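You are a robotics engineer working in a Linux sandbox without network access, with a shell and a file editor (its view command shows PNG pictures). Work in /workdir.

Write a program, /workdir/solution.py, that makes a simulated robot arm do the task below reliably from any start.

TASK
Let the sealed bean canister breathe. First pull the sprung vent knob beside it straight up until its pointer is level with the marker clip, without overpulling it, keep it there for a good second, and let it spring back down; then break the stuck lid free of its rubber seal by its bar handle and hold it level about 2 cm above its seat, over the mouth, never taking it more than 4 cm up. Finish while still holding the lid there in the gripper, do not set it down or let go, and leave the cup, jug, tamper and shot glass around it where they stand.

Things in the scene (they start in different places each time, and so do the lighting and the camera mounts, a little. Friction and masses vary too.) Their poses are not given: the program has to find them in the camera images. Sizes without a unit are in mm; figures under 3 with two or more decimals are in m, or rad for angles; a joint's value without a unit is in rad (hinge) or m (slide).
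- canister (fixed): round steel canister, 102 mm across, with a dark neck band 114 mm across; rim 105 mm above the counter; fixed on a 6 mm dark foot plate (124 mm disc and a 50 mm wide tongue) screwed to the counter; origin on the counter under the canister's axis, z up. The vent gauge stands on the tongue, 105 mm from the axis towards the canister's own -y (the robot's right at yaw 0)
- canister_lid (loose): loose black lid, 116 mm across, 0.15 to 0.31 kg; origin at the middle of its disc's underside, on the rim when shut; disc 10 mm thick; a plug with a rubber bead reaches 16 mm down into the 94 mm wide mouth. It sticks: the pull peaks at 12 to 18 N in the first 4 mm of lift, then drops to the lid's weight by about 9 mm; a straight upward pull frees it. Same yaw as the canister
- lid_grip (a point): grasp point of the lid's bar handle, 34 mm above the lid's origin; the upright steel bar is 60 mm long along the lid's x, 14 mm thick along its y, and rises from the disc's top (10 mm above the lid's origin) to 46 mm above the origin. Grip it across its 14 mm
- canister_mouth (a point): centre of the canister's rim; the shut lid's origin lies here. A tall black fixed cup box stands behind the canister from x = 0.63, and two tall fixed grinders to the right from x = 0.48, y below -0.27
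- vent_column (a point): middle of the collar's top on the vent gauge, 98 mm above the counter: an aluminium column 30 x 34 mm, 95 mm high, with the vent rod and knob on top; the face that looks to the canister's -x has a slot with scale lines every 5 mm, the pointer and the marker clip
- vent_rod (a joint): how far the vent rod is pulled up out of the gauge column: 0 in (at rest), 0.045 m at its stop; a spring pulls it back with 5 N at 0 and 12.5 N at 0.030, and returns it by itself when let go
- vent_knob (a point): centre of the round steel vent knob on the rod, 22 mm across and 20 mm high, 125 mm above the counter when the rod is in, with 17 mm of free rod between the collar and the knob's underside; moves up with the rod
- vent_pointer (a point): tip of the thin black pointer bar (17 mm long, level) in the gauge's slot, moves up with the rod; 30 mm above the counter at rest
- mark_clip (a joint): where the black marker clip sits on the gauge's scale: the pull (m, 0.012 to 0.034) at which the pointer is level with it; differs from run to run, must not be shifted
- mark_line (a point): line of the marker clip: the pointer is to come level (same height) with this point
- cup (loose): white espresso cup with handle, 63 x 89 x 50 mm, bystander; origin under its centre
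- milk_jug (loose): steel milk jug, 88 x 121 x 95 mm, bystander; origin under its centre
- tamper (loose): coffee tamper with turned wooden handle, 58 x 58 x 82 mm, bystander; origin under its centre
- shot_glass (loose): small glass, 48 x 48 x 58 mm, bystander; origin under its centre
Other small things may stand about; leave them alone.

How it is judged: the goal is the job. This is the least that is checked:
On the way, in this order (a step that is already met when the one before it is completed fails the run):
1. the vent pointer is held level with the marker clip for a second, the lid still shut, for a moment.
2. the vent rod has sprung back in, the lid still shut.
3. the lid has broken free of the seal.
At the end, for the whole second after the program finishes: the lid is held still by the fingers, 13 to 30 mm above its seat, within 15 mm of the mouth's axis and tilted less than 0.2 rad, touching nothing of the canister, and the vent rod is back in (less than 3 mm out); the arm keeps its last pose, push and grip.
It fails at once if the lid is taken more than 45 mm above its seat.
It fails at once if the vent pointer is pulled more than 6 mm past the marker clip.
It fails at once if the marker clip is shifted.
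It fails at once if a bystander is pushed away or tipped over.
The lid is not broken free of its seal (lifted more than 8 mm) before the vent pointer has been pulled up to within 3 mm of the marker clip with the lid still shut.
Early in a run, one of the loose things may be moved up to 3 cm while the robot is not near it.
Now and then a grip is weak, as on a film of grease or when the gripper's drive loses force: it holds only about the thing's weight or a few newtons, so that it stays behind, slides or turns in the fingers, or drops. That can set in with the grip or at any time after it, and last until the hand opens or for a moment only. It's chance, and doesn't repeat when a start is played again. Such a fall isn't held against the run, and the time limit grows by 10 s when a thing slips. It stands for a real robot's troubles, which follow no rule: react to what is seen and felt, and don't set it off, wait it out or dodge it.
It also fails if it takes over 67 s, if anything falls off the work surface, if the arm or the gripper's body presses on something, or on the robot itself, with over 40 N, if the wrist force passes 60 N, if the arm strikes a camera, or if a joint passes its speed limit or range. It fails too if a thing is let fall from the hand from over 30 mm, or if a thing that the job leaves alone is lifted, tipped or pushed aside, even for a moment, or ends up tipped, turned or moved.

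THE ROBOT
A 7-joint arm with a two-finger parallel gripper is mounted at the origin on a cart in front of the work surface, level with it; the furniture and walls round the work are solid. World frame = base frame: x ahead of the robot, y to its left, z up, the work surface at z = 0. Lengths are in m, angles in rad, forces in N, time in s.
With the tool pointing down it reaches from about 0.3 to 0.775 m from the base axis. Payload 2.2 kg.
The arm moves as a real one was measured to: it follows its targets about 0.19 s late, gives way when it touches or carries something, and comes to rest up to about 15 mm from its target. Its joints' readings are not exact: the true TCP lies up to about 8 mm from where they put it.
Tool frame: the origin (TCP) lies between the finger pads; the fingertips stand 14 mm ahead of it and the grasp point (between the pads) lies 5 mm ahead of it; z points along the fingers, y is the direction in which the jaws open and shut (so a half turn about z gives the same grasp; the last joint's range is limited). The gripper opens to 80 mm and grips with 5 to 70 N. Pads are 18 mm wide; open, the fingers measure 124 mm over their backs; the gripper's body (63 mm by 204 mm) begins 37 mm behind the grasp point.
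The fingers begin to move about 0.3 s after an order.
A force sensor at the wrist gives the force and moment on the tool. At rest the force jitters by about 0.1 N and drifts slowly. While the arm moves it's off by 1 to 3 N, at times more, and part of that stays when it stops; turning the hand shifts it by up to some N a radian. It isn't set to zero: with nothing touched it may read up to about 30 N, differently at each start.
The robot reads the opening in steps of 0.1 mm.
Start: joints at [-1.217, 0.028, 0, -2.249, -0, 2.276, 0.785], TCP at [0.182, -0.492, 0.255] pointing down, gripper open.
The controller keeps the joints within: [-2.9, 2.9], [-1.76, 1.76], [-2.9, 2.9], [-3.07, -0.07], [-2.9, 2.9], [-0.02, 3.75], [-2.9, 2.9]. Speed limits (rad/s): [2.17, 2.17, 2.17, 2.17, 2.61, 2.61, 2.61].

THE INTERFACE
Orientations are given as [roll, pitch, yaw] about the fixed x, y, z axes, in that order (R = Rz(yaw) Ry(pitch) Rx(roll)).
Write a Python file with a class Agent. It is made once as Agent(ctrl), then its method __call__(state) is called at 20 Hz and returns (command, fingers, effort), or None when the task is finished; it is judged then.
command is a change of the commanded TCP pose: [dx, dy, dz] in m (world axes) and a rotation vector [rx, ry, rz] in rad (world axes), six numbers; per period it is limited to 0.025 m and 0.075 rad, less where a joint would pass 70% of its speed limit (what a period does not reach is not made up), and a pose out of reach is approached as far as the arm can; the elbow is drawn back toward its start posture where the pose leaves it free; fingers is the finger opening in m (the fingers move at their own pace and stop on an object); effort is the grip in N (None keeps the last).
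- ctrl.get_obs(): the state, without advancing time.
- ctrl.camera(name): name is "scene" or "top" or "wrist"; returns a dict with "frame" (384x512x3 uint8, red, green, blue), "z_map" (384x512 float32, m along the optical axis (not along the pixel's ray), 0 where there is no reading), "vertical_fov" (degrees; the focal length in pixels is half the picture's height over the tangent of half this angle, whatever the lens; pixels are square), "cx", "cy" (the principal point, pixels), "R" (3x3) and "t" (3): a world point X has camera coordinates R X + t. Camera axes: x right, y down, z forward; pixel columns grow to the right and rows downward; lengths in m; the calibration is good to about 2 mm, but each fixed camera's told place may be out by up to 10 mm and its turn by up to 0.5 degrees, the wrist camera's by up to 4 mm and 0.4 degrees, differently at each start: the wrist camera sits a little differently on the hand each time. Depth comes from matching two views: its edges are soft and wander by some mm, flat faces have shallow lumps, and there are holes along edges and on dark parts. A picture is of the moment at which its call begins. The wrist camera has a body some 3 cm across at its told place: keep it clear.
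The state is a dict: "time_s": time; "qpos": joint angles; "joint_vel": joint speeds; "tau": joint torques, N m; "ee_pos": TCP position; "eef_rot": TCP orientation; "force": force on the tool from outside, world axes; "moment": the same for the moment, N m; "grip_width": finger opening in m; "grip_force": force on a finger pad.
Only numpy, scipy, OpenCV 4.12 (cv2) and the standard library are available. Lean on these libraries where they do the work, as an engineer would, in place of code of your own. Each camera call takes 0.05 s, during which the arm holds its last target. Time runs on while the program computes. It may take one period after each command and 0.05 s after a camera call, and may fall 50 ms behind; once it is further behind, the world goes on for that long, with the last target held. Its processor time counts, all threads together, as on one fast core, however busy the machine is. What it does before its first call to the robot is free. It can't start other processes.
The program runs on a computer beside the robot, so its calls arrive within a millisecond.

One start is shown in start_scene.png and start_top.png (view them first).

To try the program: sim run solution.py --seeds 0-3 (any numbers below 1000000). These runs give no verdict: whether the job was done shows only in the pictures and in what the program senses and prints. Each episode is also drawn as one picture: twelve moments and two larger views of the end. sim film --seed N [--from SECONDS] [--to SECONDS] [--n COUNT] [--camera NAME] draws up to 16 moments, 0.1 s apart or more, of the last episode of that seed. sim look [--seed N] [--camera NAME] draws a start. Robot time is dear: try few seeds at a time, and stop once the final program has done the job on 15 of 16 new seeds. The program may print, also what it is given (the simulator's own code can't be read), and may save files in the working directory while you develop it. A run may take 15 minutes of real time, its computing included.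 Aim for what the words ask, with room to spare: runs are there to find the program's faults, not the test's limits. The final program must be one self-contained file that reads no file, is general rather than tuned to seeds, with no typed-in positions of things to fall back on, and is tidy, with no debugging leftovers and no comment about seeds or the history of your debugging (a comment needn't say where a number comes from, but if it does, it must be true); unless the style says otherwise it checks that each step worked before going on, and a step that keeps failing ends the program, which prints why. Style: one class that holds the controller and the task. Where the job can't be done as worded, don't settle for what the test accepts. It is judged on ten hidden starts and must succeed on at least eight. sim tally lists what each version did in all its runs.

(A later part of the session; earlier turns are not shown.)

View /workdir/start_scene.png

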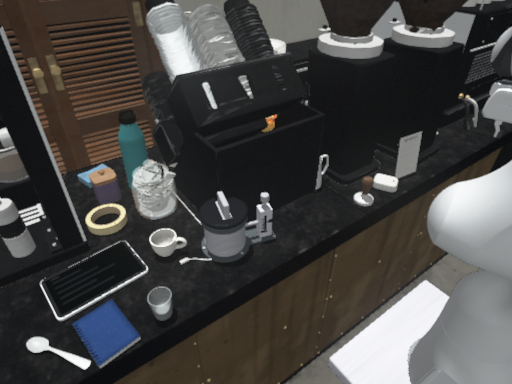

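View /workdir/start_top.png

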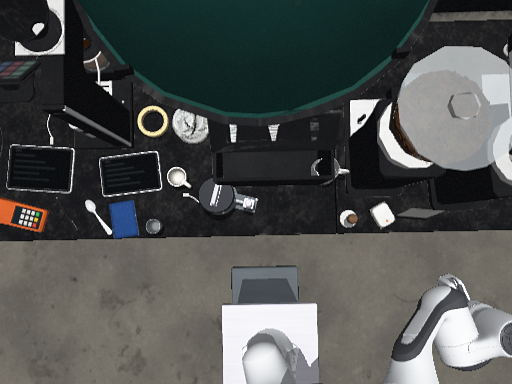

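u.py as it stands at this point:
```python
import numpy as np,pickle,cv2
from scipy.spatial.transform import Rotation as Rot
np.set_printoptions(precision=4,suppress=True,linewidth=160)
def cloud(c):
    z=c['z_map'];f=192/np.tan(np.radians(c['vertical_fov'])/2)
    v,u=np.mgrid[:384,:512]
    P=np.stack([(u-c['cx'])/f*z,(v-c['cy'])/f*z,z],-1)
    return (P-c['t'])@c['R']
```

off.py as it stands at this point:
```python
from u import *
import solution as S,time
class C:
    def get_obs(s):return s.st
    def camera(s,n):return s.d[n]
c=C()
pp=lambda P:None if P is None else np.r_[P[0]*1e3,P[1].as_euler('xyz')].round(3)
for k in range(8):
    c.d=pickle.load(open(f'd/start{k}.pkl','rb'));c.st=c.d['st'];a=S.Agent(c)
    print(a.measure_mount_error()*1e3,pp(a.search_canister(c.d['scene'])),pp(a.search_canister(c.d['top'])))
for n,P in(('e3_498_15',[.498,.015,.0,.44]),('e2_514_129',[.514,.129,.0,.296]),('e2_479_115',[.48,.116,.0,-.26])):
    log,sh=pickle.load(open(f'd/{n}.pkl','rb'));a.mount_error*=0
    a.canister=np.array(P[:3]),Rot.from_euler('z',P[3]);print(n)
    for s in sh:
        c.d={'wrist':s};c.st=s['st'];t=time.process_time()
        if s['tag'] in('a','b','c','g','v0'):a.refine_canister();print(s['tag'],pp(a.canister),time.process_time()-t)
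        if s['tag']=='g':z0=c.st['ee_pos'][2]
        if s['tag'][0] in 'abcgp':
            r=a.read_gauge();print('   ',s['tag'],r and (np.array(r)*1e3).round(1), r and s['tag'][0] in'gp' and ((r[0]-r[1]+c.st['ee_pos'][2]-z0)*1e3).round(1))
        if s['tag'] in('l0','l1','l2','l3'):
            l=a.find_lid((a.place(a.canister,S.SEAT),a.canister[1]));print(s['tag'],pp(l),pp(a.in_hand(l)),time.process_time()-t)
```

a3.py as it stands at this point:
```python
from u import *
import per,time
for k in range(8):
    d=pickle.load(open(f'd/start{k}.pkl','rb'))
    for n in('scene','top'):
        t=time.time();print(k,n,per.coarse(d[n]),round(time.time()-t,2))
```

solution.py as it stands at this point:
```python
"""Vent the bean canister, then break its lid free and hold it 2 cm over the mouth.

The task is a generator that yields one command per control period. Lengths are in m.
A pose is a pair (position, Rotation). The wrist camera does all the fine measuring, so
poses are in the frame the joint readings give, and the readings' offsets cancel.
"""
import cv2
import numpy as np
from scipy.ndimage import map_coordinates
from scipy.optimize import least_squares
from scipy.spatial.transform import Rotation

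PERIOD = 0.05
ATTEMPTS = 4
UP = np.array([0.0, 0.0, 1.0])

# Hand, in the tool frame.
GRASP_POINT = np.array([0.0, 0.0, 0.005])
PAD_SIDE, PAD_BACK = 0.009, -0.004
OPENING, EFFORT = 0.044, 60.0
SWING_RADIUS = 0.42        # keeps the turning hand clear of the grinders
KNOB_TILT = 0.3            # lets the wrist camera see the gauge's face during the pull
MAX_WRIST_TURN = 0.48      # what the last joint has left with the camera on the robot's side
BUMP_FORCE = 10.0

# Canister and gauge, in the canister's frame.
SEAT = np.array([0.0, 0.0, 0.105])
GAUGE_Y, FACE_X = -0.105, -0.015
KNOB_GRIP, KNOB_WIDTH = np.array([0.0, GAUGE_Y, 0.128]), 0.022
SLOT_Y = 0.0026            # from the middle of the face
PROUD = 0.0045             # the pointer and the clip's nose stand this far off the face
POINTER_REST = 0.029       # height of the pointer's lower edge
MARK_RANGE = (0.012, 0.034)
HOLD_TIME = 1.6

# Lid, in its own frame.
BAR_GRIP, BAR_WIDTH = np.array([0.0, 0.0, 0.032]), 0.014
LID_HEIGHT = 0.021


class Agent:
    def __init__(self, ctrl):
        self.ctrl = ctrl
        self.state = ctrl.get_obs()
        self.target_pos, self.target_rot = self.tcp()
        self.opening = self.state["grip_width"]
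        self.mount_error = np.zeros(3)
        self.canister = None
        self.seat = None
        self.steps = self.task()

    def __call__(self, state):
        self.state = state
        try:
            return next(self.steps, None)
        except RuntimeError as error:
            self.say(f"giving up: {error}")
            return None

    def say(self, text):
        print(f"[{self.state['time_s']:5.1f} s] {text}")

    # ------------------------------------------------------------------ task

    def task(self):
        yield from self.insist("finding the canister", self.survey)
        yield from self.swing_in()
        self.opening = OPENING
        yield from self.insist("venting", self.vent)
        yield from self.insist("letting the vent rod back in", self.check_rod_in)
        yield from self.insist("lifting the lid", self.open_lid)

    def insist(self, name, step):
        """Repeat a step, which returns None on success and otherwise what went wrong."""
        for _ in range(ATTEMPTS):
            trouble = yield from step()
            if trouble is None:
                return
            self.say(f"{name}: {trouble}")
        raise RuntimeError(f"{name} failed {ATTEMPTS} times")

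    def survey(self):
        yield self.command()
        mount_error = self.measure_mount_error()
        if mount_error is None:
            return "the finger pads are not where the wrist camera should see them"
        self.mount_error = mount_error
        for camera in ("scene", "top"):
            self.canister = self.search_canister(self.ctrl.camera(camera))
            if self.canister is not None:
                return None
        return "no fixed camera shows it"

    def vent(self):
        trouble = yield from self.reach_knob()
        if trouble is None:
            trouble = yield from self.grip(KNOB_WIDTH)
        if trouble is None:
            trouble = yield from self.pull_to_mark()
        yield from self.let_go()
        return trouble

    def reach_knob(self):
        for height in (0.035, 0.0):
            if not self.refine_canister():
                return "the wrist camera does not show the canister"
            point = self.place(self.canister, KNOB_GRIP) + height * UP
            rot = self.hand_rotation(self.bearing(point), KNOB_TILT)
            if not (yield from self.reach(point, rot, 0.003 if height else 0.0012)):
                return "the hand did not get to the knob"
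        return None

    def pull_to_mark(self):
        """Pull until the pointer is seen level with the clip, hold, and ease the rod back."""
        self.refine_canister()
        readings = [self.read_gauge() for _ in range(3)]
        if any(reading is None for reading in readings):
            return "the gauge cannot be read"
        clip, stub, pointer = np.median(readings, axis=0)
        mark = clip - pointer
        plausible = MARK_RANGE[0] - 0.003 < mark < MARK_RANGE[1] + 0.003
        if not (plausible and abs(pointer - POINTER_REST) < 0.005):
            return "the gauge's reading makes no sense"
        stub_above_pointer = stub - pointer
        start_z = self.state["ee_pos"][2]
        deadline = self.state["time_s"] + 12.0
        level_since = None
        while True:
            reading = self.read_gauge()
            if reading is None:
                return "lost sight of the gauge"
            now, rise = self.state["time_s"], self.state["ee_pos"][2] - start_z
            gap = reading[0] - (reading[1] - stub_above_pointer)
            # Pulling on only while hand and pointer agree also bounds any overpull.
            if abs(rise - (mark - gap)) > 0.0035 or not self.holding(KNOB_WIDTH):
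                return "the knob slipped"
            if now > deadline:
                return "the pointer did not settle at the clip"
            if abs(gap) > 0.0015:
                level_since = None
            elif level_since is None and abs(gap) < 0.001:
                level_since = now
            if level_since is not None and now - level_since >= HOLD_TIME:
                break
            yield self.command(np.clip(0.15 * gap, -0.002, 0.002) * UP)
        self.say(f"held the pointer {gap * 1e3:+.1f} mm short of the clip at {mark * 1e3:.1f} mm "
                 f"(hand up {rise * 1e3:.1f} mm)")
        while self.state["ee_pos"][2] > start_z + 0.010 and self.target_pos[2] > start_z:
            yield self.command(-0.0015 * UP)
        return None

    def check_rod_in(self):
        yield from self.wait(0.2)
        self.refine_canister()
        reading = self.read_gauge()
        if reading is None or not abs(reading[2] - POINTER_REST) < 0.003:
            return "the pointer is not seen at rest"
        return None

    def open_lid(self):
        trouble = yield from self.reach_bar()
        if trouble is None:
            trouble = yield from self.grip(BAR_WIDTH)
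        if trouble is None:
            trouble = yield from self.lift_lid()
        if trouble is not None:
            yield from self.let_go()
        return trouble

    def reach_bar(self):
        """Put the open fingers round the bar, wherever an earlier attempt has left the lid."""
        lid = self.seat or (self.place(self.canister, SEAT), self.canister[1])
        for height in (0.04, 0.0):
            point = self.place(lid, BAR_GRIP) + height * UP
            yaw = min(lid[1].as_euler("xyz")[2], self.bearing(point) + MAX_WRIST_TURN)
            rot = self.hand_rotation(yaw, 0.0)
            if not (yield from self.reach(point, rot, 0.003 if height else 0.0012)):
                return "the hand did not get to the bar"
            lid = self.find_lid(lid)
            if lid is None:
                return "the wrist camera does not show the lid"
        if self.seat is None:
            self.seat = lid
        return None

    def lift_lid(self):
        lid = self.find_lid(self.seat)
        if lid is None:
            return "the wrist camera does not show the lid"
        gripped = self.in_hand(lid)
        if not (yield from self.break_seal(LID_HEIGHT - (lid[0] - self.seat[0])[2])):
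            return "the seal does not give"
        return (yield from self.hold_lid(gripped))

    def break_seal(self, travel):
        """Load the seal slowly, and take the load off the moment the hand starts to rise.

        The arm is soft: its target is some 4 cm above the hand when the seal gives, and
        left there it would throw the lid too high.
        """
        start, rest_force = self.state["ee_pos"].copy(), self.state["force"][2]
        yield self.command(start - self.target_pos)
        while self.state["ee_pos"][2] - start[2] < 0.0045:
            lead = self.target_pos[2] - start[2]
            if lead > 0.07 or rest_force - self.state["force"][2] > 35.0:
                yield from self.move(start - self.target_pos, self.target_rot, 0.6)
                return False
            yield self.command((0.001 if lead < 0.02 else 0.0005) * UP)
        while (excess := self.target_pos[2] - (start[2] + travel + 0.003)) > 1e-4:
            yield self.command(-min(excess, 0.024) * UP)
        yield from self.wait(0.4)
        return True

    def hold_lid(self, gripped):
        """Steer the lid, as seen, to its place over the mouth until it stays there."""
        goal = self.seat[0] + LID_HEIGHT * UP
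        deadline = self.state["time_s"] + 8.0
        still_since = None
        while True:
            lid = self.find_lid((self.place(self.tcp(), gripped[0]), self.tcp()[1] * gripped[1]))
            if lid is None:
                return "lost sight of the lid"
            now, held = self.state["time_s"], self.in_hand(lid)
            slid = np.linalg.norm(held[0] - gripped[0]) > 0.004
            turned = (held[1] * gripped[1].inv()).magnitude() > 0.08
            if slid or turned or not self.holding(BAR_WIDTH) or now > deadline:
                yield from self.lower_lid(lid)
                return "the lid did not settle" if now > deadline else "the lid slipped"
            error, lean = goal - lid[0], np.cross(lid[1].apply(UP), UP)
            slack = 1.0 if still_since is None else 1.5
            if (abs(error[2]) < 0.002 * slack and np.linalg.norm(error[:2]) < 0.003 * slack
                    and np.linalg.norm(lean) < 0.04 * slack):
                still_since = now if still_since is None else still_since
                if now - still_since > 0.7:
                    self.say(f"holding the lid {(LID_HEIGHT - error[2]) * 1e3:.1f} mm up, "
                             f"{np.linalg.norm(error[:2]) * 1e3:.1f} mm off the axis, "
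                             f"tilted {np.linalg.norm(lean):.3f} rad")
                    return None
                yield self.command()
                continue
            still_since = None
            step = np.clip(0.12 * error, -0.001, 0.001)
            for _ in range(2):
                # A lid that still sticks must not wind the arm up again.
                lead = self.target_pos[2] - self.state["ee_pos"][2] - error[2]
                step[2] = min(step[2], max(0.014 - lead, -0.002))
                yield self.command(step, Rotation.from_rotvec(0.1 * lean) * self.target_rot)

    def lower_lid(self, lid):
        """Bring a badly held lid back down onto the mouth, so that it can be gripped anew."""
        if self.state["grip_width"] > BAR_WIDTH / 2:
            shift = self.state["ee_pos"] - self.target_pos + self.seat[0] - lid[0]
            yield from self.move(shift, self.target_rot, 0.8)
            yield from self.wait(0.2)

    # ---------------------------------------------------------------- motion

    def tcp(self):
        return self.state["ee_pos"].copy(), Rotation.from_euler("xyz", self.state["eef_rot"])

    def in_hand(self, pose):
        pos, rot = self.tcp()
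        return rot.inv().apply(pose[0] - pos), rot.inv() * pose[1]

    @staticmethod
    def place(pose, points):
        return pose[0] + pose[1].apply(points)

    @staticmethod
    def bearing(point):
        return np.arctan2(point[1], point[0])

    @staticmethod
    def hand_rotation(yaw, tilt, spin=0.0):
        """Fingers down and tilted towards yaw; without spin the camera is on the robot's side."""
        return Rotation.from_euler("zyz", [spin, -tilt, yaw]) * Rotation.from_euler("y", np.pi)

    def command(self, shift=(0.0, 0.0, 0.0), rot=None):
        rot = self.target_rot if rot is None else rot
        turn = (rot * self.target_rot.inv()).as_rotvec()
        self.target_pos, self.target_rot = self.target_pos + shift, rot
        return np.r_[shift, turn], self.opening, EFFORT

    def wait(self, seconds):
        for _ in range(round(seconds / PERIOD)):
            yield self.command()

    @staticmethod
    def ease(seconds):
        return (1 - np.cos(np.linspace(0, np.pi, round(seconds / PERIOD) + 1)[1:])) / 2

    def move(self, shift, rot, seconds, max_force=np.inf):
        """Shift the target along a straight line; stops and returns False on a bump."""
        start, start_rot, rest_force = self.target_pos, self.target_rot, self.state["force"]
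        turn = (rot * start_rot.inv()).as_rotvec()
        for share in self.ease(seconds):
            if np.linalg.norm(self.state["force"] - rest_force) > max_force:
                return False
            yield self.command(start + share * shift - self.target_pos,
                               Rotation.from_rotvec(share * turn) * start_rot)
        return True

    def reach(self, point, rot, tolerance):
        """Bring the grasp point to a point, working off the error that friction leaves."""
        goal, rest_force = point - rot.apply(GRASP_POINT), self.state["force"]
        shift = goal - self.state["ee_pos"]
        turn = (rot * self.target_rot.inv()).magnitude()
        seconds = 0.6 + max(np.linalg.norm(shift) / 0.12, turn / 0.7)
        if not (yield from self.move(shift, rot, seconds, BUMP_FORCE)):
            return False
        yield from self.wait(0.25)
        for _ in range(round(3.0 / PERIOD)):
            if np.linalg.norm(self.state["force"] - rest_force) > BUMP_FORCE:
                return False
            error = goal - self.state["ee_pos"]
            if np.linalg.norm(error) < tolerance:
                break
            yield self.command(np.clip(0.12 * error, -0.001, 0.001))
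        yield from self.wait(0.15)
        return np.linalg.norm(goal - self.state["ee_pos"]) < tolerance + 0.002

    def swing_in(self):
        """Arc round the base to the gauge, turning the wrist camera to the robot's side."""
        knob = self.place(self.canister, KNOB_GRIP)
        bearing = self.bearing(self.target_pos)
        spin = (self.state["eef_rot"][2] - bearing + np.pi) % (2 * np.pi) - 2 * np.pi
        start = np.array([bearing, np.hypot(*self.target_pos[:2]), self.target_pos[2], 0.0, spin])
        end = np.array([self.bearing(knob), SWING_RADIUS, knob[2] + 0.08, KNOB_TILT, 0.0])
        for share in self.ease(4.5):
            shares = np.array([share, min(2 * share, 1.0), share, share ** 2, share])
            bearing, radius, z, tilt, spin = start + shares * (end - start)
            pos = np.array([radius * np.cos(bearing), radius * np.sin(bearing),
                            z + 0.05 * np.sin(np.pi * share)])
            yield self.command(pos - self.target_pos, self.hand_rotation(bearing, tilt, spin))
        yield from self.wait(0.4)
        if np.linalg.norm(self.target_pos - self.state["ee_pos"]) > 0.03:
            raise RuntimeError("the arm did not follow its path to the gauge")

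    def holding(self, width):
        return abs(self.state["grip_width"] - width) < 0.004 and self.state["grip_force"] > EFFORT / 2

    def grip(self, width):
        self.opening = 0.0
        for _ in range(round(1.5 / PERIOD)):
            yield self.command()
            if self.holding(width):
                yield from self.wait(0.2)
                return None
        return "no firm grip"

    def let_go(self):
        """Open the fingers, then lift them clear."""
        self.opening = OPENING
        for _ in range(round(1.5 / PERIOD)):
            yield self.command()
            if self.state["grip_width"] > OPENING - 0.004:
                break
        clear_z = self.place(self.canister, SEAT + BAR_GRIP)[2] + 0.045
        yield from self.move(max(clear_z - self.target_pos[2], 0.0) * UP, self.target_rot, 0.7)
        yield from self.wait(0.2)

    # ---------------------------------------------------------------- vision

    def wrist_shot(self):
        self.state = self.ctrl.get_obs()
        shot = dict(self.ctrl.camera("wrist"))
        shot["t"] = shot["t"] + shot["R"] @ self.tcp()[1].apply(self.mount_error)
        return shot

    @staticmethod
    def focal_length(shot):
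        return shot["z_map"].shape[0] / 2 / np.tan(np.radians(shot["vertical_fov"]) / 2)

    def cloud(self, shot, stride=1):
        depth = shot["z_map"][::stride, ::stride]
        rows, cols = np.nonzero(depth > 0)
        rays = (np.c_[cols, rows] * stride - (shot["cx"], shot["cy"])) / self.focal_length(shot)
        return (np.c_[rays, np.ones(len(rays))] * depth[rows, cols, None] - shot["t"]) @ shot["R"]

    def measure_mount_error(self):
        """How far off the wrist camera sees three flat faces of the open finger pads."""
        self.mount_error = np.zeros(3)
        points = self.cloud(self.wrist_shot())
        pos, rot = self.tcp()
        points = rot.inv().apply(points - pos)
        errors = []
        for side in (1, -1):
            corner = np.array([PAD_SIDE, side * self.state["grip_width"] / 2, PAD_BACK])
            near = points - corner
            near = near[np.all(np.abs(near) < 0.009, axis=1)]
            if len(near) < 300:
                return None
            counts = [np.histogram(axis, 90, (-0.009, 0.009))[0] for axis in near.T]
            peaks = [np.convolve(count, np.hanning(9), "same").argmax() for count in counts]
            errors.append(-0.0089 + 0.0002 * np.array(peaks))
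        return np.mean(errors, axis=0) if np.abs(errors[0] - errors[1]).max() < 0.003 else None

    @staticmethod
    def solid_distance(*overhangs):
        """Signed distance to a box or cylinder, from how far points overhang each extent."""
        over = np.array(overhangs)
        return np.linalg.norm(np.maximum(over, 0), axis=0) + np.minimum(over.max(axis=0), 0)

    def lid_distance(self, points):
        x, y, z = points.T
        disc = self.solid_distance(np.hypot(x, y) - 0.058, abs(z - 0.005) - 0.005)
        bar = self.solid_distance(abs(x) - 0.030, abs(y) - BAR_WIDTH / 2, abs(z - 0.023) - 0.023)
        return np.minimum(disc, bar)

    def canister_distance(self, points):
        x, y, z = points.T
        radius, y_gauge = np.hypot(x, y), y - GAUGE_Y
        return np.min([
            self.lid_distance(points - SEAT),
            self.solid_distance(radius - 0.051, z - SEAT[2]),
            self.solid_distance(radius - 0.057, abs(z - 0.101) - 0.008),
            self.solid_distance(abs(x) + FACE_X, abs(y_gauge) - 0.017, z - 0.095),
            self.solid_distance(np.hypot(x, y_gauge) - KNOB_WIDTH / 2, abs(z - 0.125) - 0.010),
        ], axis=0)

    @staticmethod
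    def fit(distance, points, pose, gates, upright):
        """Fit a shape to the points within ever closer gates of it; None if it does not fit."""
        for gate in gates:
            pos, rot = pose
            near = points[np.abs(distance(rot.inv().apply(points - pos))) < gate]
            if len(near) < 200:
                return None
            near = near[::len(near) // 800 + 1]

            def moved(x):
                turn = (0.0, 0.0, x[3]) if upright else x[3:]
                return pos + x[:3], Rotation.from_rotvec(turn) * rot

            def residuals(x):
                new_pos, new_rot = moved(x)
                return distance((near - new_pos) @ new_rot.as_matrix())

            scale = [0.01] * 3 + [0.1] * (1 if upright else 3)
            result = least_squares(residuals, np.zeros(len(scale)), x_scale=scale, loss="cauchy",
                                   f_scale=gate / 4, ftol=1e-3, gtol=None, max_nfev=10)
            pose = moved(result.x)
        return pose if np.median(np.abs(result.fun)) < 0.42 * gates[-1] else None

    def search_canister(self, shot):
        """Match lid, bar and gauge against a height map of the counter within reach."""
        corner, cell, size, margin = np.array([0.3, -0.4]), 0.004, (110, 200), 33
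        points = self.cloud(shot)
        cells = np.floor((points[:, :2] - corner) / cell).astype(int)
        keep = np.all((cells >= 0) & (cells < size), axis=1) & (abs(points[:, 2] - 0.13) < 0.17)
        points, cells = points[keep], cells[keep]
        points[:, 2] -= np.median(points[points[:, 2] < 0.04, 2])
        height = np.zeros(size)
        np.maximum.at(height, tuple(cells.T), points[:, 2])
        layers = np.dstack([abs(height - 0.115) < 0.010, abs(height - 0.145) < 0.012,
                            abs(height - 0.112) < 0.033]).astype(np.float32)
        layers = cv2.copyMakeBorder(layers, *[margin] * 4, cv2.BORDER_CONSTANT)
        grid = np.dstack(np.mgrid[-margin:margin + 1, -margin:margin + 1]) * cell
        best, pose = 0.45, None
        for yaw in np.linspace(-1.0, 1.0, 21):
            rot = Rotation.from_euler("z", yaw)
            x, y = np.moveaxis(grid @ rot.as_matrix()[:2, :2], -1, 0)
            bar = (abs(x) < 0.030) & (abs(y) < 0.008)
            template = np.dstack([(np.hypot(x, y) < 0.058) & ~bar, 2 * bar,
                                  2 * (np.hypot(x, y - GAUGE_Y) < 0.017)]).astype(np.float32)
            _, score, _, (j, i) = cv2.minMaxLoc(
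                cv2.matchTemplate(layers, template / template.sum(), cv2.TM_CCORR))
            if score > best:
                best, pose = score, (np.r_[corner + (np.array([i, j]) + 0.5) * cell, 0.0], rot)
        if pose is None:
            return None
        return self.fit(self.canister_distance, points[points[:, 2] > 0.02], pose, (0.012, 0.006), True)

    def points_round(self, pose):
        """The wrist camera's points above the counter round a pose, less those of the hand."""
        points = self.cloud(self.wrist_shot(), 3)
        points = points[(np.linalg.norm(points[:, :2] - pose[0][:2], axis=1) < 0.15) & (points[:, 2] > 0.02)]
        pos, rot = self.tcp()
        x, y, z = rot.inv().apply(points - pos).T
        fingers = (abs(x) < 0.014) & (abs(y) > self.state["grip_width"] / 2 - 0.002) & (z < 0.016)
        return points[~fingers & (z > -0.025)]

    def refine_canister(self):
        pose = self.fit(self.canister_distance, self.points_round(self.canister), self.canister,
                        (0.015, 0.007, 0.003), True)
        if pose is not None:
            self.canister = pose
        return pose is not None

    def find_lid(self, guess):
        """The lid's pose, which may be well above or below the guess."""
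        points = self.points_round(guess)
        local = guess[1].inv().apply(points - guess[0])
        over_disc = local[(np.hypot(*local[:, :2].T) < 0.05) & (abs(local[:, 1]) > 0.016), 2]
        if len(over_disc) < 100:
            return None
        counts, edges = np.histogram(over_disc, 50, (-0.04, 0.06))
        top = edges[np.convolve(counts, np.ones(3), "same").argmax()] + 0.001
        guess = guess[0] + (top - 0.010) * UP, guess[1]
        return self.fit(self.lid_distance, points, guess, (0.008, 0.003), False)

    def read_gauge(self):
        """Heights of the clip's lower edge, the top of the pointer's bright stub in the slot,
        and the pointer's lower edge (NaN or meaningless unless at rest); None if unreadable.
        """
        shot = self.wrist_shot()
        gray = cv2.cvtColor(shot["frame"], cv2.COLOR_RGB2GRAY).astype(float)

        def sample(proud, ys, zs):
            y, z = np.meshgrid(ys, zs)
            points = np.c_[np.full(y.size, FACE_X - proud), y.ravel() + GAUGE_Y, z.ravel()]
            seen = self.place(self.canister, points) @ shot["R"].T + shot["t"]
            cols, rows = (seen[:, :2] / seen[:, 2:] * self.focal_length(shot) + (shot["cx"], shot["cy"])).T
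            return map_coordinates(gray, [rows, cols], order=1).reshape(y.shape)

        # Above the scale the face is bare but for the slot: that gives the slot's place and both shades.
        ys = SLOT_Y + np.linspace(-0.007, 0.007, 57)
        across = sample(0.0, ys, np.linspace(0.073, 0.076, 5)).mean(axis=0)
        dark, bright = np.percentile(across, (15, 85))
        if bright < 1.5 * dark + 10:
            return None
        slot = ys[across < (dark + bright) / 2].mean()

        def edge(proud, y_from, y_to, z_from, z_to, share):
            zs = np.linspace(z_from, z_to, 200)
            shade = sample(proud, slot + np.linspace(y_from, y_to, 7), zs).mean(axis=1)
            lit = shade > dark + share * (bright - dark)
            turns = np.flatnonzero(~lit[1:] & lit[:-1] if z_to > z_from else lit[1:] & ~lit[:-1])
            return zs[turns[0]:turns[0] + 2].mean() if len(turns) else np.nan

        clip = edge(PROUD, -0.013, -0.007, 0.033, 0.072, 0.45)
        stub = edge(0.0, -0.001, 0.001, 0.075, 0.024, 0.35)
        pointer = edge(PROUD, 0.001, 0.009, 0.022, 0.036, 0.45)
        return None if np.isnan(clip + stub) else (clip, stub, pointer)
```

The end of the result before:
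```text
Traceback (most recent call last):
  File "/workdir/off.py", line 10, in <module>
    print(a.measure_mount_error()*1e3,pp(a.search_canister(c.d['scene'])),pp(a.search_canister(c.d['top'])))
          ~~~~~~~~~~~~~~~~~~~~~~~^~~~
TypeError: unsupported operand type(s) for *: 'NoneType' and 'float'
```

```bash
cd /workdir; sed 's/        return np.mean(errors, axis=0) if/        print(np.ravel(errors)*1e3)\n&/' solution.py > sdbg.py; python3 -c "
from u import *
import sdbg as S
class C:
    def get_obs(s):return s.st
    def camera(s,n):return s.d[n]
c=C()
for k in range(8):
    c.d=pickle.load(open(f'd/start{k}.pkl','rb'));c.st=c.d['st'];a=S.Agent(c);a.measure_mount_error()
"
```

```text
[-2.3  8.1 -1.1 -2.7 -2.5 -1.1]
[-4.1  0.7 -0.3 -3.9 -8.1  0.1]
[-0.5  0.3 -2.1 -0.5  0.5 -2.5]
[-2.9  1.7 -1.5 -3.1  1.9 -2.1]
[-0.3  0.3  2.9 -0.7 -8.5  2.7]
[ 1.7  1.3  1.3  1.9 -7.7  1.3]
[-0.7  1.5 -3.3 -0.9  1.5 -3.7]
[-0.9  8.5 -1.1 -1.1 -1.3 -1.1]
```

```bash
cd /workdir; python3 - <<'E'
s=open('solution.py').read()
a=s.index("            counts = [np.histogram(axis, 90");b=s.index("        return np.mean(errors, axis=0) if")
s=s[:a]+'''            side_x, back_z = self.commonest(near[:, 0], 0.0002), self.commonest(near[:, 2], 0.0002)
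            errors.append(np.array([side_x, self.commonest(near[near[:, 2] > back_z, 1], 0.0002), back_z]))
'''+s[b:]
s=s.replace('''    def measure_mount_error(self):''','''    @staticmethod
    def commonest(values, step):
        counts, edges = np.histogram(values, np.arange(-0.06, 0.06, step))
        return edges[np.convolve(counts, np.hanning(7), "same").argmax()] + step / 2

    def measure_mount_error(self):''')
a=s.index("        counts, edges = np.histogram(over_disc");b=s.index("        return self.fit(self.lid_distance")
s=s[:a]+"        guess = guess[0] + (self.commonest(over_disc, 0.001) - 0.010) * UP, guess[1]\n"+s[b:]
open('solution.py','w').write(s)
E
OMP_NUM_THREADS=1 python3 off.py
```

```text
[-2.4 -2.5 -1.1] [507.016 133.374  -0.351   0.      0.      0.31 ] [488.747 146.86   -1.237   0.      0.      0.397]
[-4.   0.7 -0.1] [507.318   5.588  -1.678   0.      0.     -0.102] [521.696   0.667  -3.544   0.      0.     -0.116]
[-0.5  0.5 -2.3] [460.362  38.565  -0.971   0.      0.      0.144] [469.297  24.832  -2.243   0.      0.      0.099]
[-3.   1.7 -1.8] [474.829 100.038  -1.327   0.      0.      0.404] [482.161 102.934  -2.59    0.      0.      0.474]
[-0.5  0.3  2.8] [512.183  87.478  -1.023   0.      0.     -0.228] [504.042  88.917  -0.996   0.      0.     -0.201]
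[1.8 1.1 1.3] [510.837 141.843  -1.863   0.      0.     -0.061] [505.461 139.847  -2.411   0.      0.     -0.064]
[-0.8  1.4 -3.5] [460.043 122.202  -1.177   0.      0.      0.451] [459.116 117.753  -3.006   0.      0.      0.405]
[-1.  -1.  -1.2] [487.78  157.531  -1.699   0.      0.     -0.107] [497.328 154.56   -3.227   0.      0.     -0.064]
e3_498_15
a [498.137   7.632   2.044   0.      0.      0.41 ] 0.06512665700000042
    a [41.7 32.3 28.8] False
v0 [498.715   9.207   2.244   0.      0.      0.41 ] 0.054980493000002184
e2_514_129
a [522.931 129.457   2.26    0.      0.      0.299] 0.04771884900000245
    a [49.6 32.8 30.4] False
b [522.684 130.45    1.559   0.      0.      0.299] 0.051558273000001265
    b [50.3 32.6 30.7] False
c [522.431 130.685   1.694   0.      0.      0.3  ] 0.06098182100000216
    c [49.6 32.1 30.1] False
g [522.357 130.76    1.648   0.      0.      0.301] 0.053012483999999915
    g [49.6 32.1 30. ] 17.5
    p0 [49.6 32.1 30.1] 17.5
    p1 [49.6 32.1 30.2] 17.5
    p2 [49.8 32.3 30.3] 17.5
    p3 [50.  32.3 30.4] 17.8
    p4 [50.  32.6 30.5] 17.6
    p5 [50.1 32.6 30.7] 17.8
    p6 [50.3 33.4 31.5] 17.8
    p7 [50.3 35.7 33.9] 17.9
    p8 [50.5 38.  36. ] 17.9
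    p9 [50.7 40.   nan] 18.2
    p10 [50.7 42.1  nan] 18.4
    p11 [50.7 44.4  nan] 18.2
l0 [522.675 128.316 107.023  -0.013  -0.011   0.321] [ 1.986 -2.162 83.332  3.132 -0.008  3.106] 0.04157750499999935
l1 [521.519 128.47  106.875  -0.012  -0.011   0.312] [-1.788  0.895 38.544  3.131  0.024  3.117] 0.03691131200000086
l2 [521.803 127.774 106.953  -0.011  -0.012   0.293] [-1.5   -0.784 38.516  3.134  0.024  3.138] 0.04482044000000229
l3 [529.828 129.403 147.152  -0.014  -0.035   0.339] [-1.57   0.542 38.507  3.136  0.025  3.092] 0.046504334999998065
e2_479_115
a [490.13  115.547   2.431   0.      0.     -0.277] 0.0640193850000017
    a [43.1 31.6 28.8] False
b [490.078 115.997   2.266   0.      0.     -0.277] 0.05846669700000007
    b [42.9 30.8 28.6] False
c [489.82  116.482   1.864   0.      0.     -0.276] 0.051254087000000226
    c [43.1 31.3 28.8] False
g [489.867 116.459   2.025   0.      0.     -0.277] 0.04253429199999914
    g [43.1 31.3 28.9] 11.8
    p0 [43.1 31.3 28.9] 11.8
    p1 [43.1 31.3 29.1] 11.8
    p2 [43.1 31.6 29.1] 11.6
    p3 [43.3 31.6 29.3] 11.8
    p4 [43.5 31.8 29.4] 11.8
    p5 [43.7 32.6 30.2] 11.9
    p6 [43.7 34.9 32.6] 12.1
    p7 [43.9 37.2 34.8] 12.2
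    p8 [43.9 39.5  nan] 12.2
    p9 [44.1 41.8  nan] 12.3
    p10 [44.1 44.1  nan] 12.2
l0 [490.679 114.197 106.967  -0.001  -0.013  -0.298] [ 0.747 -1.954 84.137  3.139 -0.009 -3.107] 0.035990120999997544
l1 [489.31  115.025 106.792  -0.004  -0.013  -0.277] [-0.582  2.469 38.859 -3.134  0.02  -3.134] 0.03011724799999982
l2 [489.276 115.073 106.841  -0.002  -0.015  -0.334] [-0.683  0.756 38.844 -3.133  0.019 -3.075] 0.0452263429999995
l3 [496.843 114.624 142.983   0.005  -0.034  -0.292] [-0.516  0.082 38.887 -3.135  0.019 -3.123] 0.03528425800000079
```

```bash
cd /workdir; python3 - <<'E'
s=open('solution.py').read()
s=s.replace("yaw = min(lid[1].as_euler(\"xyz\")[2],","yaw = min(self.canister[1].as_euler(\"xyz\")[2],")
s=s.replace('''            slid = np.linalg.norm(held[0] - gripped[0]) > 0.004
            turned = (held[1] * gripped[1].inv()).magnitude() > 0.08
''','''            slid = np.linalg.norm((held[0] - gripped[0])[[0, 2]]) > 0.004
            turned = np.linalg.norm(held[1].apply(UP) - gripped[1].apply(UP)) > 0.06
''')
s=s.replace("np.cross(lid[1].apply(UP), UP)","np.cross(lid[1].apply(UP), self.seat[1].apply(UP))")
open('solution.py','w').write(s)
E
cat > wrap.txt <<'E'

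import pickle
_A=Agent
class Agent(_A):
    def __init__(s,c):
        s.log=[];s.shots=[];s.ev=[];_A.__init__(s,c)
    def __call__(s,st):
        o=_A.__call__(s,st)
        g=s.steps;names=[]
        while g is not None and hasattr(g,'gi_code'): names.append(g.gi_code.co_name);g=g.gi_yieldfrom
        s.log.append(dict(st,cp=s.target_pos.copy(),tag='/'.join(names[2:])))
        if o is None:
            n='r_%d_%d'%tuple(s.canister[0][:2]*1e3)
            L=[l for l in s.log if 'lift_lid' in l['tag']]
            Q=np.array([l['qpos'] for l in s.log])
            print(n,'yaw %.2f'%s.canister[1].as_euler('xyz')[2],'lid peak %.1f'%(max(l['ee_pos'][2]-L[0]['ee_pos'][2] for l in L)*1e3 if L else 0),'q4 %.2f q6 %.2f q7 %.2f'%(Q[:,3].min(),Q[:,5].max(),Q[:,6].min()))
            pickle.dump((s.log,s.shots,s.ev),open('d/'+n+'.pkl','wb'))
        return o
    def wrist_shot(s):
        c=_A.wrist_shot(s);s.last=dict(c,st=s.state,can=s.canister and (s.canister[0],s.canister[1].as_quat()));return c
    def read_gauge(s):
        r=_A.read_gauge(s);s.ev.append(('g',s.state['time_s'],r,s.state['ee_pos'][2]));s.last.pop('z_map');s.shots.append(dict(s.last,tag='g'));return r
    def find_lid(s,g):
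        r=_A.find_lid(s,g);s.ev.append(('l',s.state['time_s'],r and np.r_[r[0],r[1].as_euler('xyz')],r and s.in_hand(r)[0]));s.shots.append(dict(s.last,tag='l'));return r
E
cat solution.py wrap.txt > t.py; sim run t.py --seeds 41,11,27,0
```

```text
seed 41: ran (20.46 s, 0.26 s of it while the program computed)
  peaks (forces smoothed over 0.04 s; joint_speed as a share of its limit): {'wrist_N': 11.14, 'joint_speed': 0.42}
  printed:
    [ 15.4 s] held the pointer +0.1 mm short of the clip at 19.6 mm (hand up 20.8 mm)
    [ 18.2 s] letting the vent rod back in: the pointer is not seen at rest
    [ 18.5 s] letting the vent rod back in: the pointer is not seen at rest
    [ 18.8 s] letting the vent rod back in: the pointer is not seen at rest
    [ 19.1 s] letting the vent rod back in: the pointer is not seen at rest
    [ 19.1 s] giving up: letting the vent rod back in failed 4 times
    r_522_130 yaw 0.30 lid peak 0.0 q4 -2.82 q6 2.97 q7 -2.34
seed 11: ran (28.73 s, 0.43 s of it while the program computed)
  peaks (forces smoothed over 0.04 s; joint_speed as a share of its limit): {'wrist_N': 18.22, 'joint_speed': 0.42}
  printed:
    [ 14.0 s] held the pointer +0.1 mm short of the clip at 14.1 mm (hand up 14.8 mm)
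    [ 27.4 s] holding the lid 18.8 mm up, 1.6 mm off the axis, tilted 0.006 rad
    r_490_116 yaw -0.28 lid peak 19.4 q4 -2.82 q6 3.09 q7 -2.34
seed 27: ran (20.89 s, 0.34 s of it while the program computed)
  peaks (forces smoothed over 0.04 s; joint_speed as a share of its limit): {'wrist_N': 9.7, 'joint_speed': 0.42}
  printed:
    [ 16.1 s] held the pointer +0.1 mm short of the clip at 13.0 mm (hand up 13.9 mm)
    [ 18.6 s] letting the vent rod back in: the pointer is not seen at rest
    [ 18.9 s] letting the vent rod back in: the pointer is not seen at rest
    [ 19.2 s] letting the vent rod back in: the pointer is not seen at rest
    [ 19.5 s] letting the vent rod back in: the pointer is not seen at rest
    [ 19.5 s] giving up: letting the vent rod back in failed 4 times
    r_498_8 yaw 0.40 lid peak 0.0 q4 -2.82 q6 2.98 q7 -2.35
seed 0: ran (31.38 s, 0.58 s of it while the program computed)
  peaks (forces smoothed over 0.04 s; joint_speed as a share of its limit): {'wrist_N': 21.75, 'joint_speed': 0.42}
  printed:
    [ 16.2 s] held the pointer +0.3 mm short of the clip at 29.6 mm (hand up 30.7 mm)
    [ 30.0 s] holding the lid 19.9 mm up, 0.7 mm off the axis, tilted 0.001 rad
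    r_487_102 yaw 0.39 lid peak 22.5 q4 -2.82 q6 3.01 q7 -2.52
seed 0 drawn, picture: /workdir/pics/film_17_0.png
seed 11 drawn, picture: /workdir/pics/film_17_11.png
seed 27 drawn, picture: /workdir/pics/film_17_27.png
seed 41 drawn, picture: /workdir/pics/film_17_41.png
4 run
```

```bash
cd /workdir; cat > a8.py <<'E'
from u import *
import sys,per
I=[]
for n in sys.argv[1:]:
    log,sh,ev=pickle.load(open(f'd/{n}.pkl','rb'))
    G=[e for e in ev if e[0]=='g'];S=[s for s in sh if s['tag']=='g']
    print(n)
    for e in G[:3]+G[3:-4:5]+G[-4:]:print(' %.2f'%e[1],e[2] and (np.array(e[2])*1e3).round(1),round((e[3]-G[0][3])*1e3,1))
    t=None
    for l in log:
        if l['tag']!=t:t=l['tag'];print('  %.1f %s'%(l['time_s'],t),end=';')
    for c in (S[0],S[-6],S[-1]):
        z,y=np.mgrid[.1:0:-.0002,-.08:-.13:-.0002]
        c['z_map']=np.zeros((384,512))
        uv=per.project(c,np.stack([y*0-.0195,y,z],-1)@Rot.from_quat(c['can'][1]).as_matrix().T+c['can'][0]).astype(np.float32)
        im=cv2.remap(c['frame'][...,::-1],uv,None,cv2.INTER_CUBIC)
        for zz in range(0,100,10):cv2.putText(im,'-%d'%zz,(0,(100-zz)*5+4),0,.4,(0,0,255))
        I.append(im)
while len(I)%6:I.append(I[0]*0)
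cv2.imwrite('o.png',np.vstack([np.hstack(I[i:i+6]) for i in range(0,len(I),6)]))
E
python3 a8.py r_522_130 r_498_8 r_490_116 r_487_102
```

View /workdir/o.png

```text
r_522_130
 10.16 [49.8 32.3 30.2] 0.0
 10.21 [49.8 32.3 30.2] 0.0
 10.26 [49.8 32.3 30.2] -0.0
 10.31 [49.8 32.1 30.2] 0.0
 10.81 [50.  32.3 30.5] 0.1
 11.31 [50.3 32.8 31. ] 0.2
 11.81 [50.7 37.5 35.8] 4.9
 12.31 [50.9 44.9  nan] 12.1
 12.81 [51.3 49.2  nan] 16.7
 13.31 [51.3 51.6  nan] 18.9
 13.81 [51.3 52.6  nan] 19.9
 14.31 [51.3 53.1  nan] 20.4
 14.81 [51.3 53.3  nan] 20.6
 15.31 [51.3 53.3  nan] 20.7
 18.21 [50.7 32.6  nan] 45.8
 18.51 [50.5 32.3  nan] 45.8
 18.81 [50.3 32.1  nan] 45.8
 19.11 [50.5 32.3  nan] 45.8
  0.0 survey;  0.1 ;  4.9 wait;  5.3 vent/reach_knob/reach/move;  7.1 vent/reach_knob/reach/wait;  7.4 vent/reach_knob/reach;  7.8 vent/reach_knob/reach/wait;  7.9 vent/reach_knob/reach/move;  8.9 vent/reach_knob/reach/wait;  9.1 vent/reach_knob/reach;  9.2 vent/reach_knob/reach/wait;  9.3 vent/grip;  9.9 vent/grip/wait;  10.1 vent/pull_to_mark;  16.5 vent/let_go;  17.1 vent/let_go/move;  17.8 vent/let_go/wait;  18.0 check_rod_in/wait;  19.1 ;r_498_8
 11.04 [41.7 30.8 28.7] 0.0
 11.09 [41.7 30.8 28.7] -0.0
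 11.14 [41.7 30.8 28.7] 0.0
 11.19 [41.7 30.8 28.7] -0.0
 11.69 [42.1 31.  28.9] 0.1
 12.19 [42.5 31.6 29.6] 0.3
 12.69 [42.9 36.9 34.8] 5.3
 13.19 [42.9 41.   nan] 9.9
 13.69 [42.9 43.1  nan] 12.0
 14.19 [43.1 44.1  nan] 13.0
 14.69 [43.1 44.6  nan] 13.5
 15.19 [42.9 44.9  nan] 13.8
 15.69 [42.9 44.9  nan] 13.8
 18.64 [42.1 30.   nan] 45.8
 18.94 [42.7 30.3  nan] 45.8
 19.24 [42.5 30.   nan] 45.8
 19.54 [42.7 30.5  nan] 45.8
  0.0 survey;  0.1 ;  5.0 wait;  5.4 vent/reach_knob/reach/move;  7.1 vent/reach_knob/reach/wait;  7.4 vent/reach_knob/reach;  7.8 vent/reach_knob/reach/wait;  8.0 vent/reach_knob/reach/move;  8.9 vent/reach_knob/reach/wait;  9.2 vent/reach_knob/reach;  10.0 vent/reach_knob/reach/wait;  10.2 vent/grip;  10.8 vent/grip/wait;  11.0 vent/pull_to_mark;  16.9 vent/let_go;  17.5 vent/let_go/move;  18.2 vent/let_go/wait;  18.4 check_rod_in/wait;  19.5 ;r_490_116
 9.58 [42.7 31.  28.6] 0.0
 9.63 [42.7 31.  28.6] -0.0
 9.68 [42.7 31.  28.6] -0.0
 9.73 [42.7 31.  28.6] -0.0
 10.23 [42.9 31.3 28.7] 0.0
 10.73 [43.5 31.8 29.4] 0.3
 11.23 [43.9 38.2 35.6] 6.7
 11.73 [43.9 43.1  nan] 11.5
 12.23 [43.9 44.9  nan] 13.4
 12.73 [43.9 45.9  nan] 14.2
 13.23 [43.9 46.2  nan] 14.5
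 13.73 [44.1 46.2  nan] 14.7
 13.83 [44.1 46.2  nan] 14.7
 13.93 [44.1 46.2  nan] 14.7
 14.03 [44.1 46.4  nan] 14.7
 16.58 [43.1 30.8 28.7] 45.4
  0.0 survey;  0.1 ;  5.1 wait;  5.5 vent/reach_knob/reach/move;  6.6 vent/reach_knob/reach/wait;  6.8 vent/reach_knob/reach;  7.2 vent/reach_knob/reach/wait;  7.4 vent/reach_knob/reach/move;  8.3 vent/reach_knob/reach/wait;  8.7 vent/grip;  9.3 vent/grip/wait;  9.5 vent/pull_to_mark;  14.9 vent/let_go;  15.4 vent/let_go/move;  16.1 vent/let_go/wait;  16.3 check_rod_in/wait;  16.5 open_lid/reach_bar/reach/move;  18.1 open_lid/reach_bar/reach/wait;  18.3 open_lid/reach_bar/reach;  18.9 open_lid/reach_bar/reach/wait;  19.0 open_lid/reach_bar/reach/move;  20.0 open_lid/reach_bar/reach/wait;  20.3 open_lid/reach_bar/reach;  21.0 open_lid/reach_bar/reach/wait;  21.1 open_lid/grip;  21.8 open_lid/grip/wait;  22.0 open_lid/lift_lid/break_seal;  25.3 open_lid/lift_lid/break_seal/wait;  25.7 open_lid/lift_lid/hold_lid;  27.4 ;r_487_102
 10.28 [59.6 32.1 29.9] 0.0
 10.33 [59.6 32.1 29.9] -0.0
 10.38 [59.6 32.1 29.9] -0.0
 10.43 [59.6 32.1 29.9] -0.0
 10.93 [59.8 32.3 30.1] 0.1
 11.43 [60.1 32.8 30.7] 0.2
 11.93 [60.5 37.7 35.7] 5.2
 12.43 [60.5 45.1  nan] 12.6
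 12.93 [60.7 52.1  nan] 19.9
 13.43 [60.7 58.   nan] 25.7
 13.93 [60.7 60.3  nan] 28.3
 14.43 [60.9 61.8  nan] 29.6
 14.93 [60.7 62.6  nan] 30.2
 15.43 [60.7 62.6  nan] 30.5
 15.93 [60.9 62.8  nan] 30.6
 16.03 [60.9 62.8  nan] 30.7
 16.13 [60.7 62.8  nan] 30.7
 16.23 [60.9 62.8  nan] 30.7
 19.48 [59.4 31.6 28.2] 45.8
  0.0 survey;  0.1 ;  5.2 wait;  5.6 vent/reach_knob/reach/move;  7.2 vent/reach_knob/reach/wait;  7.5 vent/reach_knob/reach;  7.9 vent/reach_knob/reach/wait;  8.1 vent/reach_knob/reach/move;  9.0 vent/reach_knob/reach/wait;  9.4 vent/grip;  10.0 vent/grip/wait;  10.2 vent/pull_to_mark;  17.8 vent/let_go;  18.3 vent/let_go/move;  19.0 vent/let_go/wait;  19.2 check_rod_in/wait;  19.4 open_lid/reach_bar/reach/move;  21.0 open_lid/reach_bar/reach/wait;  21.3 open_lid/reach_bar/reach;  21.6 open_lid/reach_bar/reach/wait;  21.8 open_lid/reach_bar/reach/move;  22.8 open_lid/reach_bar/reach/wait;  23.0 open_lid/reach_bar/reach;  24.0 open_lid/reach_bar/reach/wait;  24.2 open_lid/grip;  24.9 open_lid/grip/wait;  25.1 open_lid/lift_lid/break_seal;  28.8 open_lid/lift_lid/break_seal/wait;  29.2 open_lid/lift_lid/hold_lid;  30.0 ;
```

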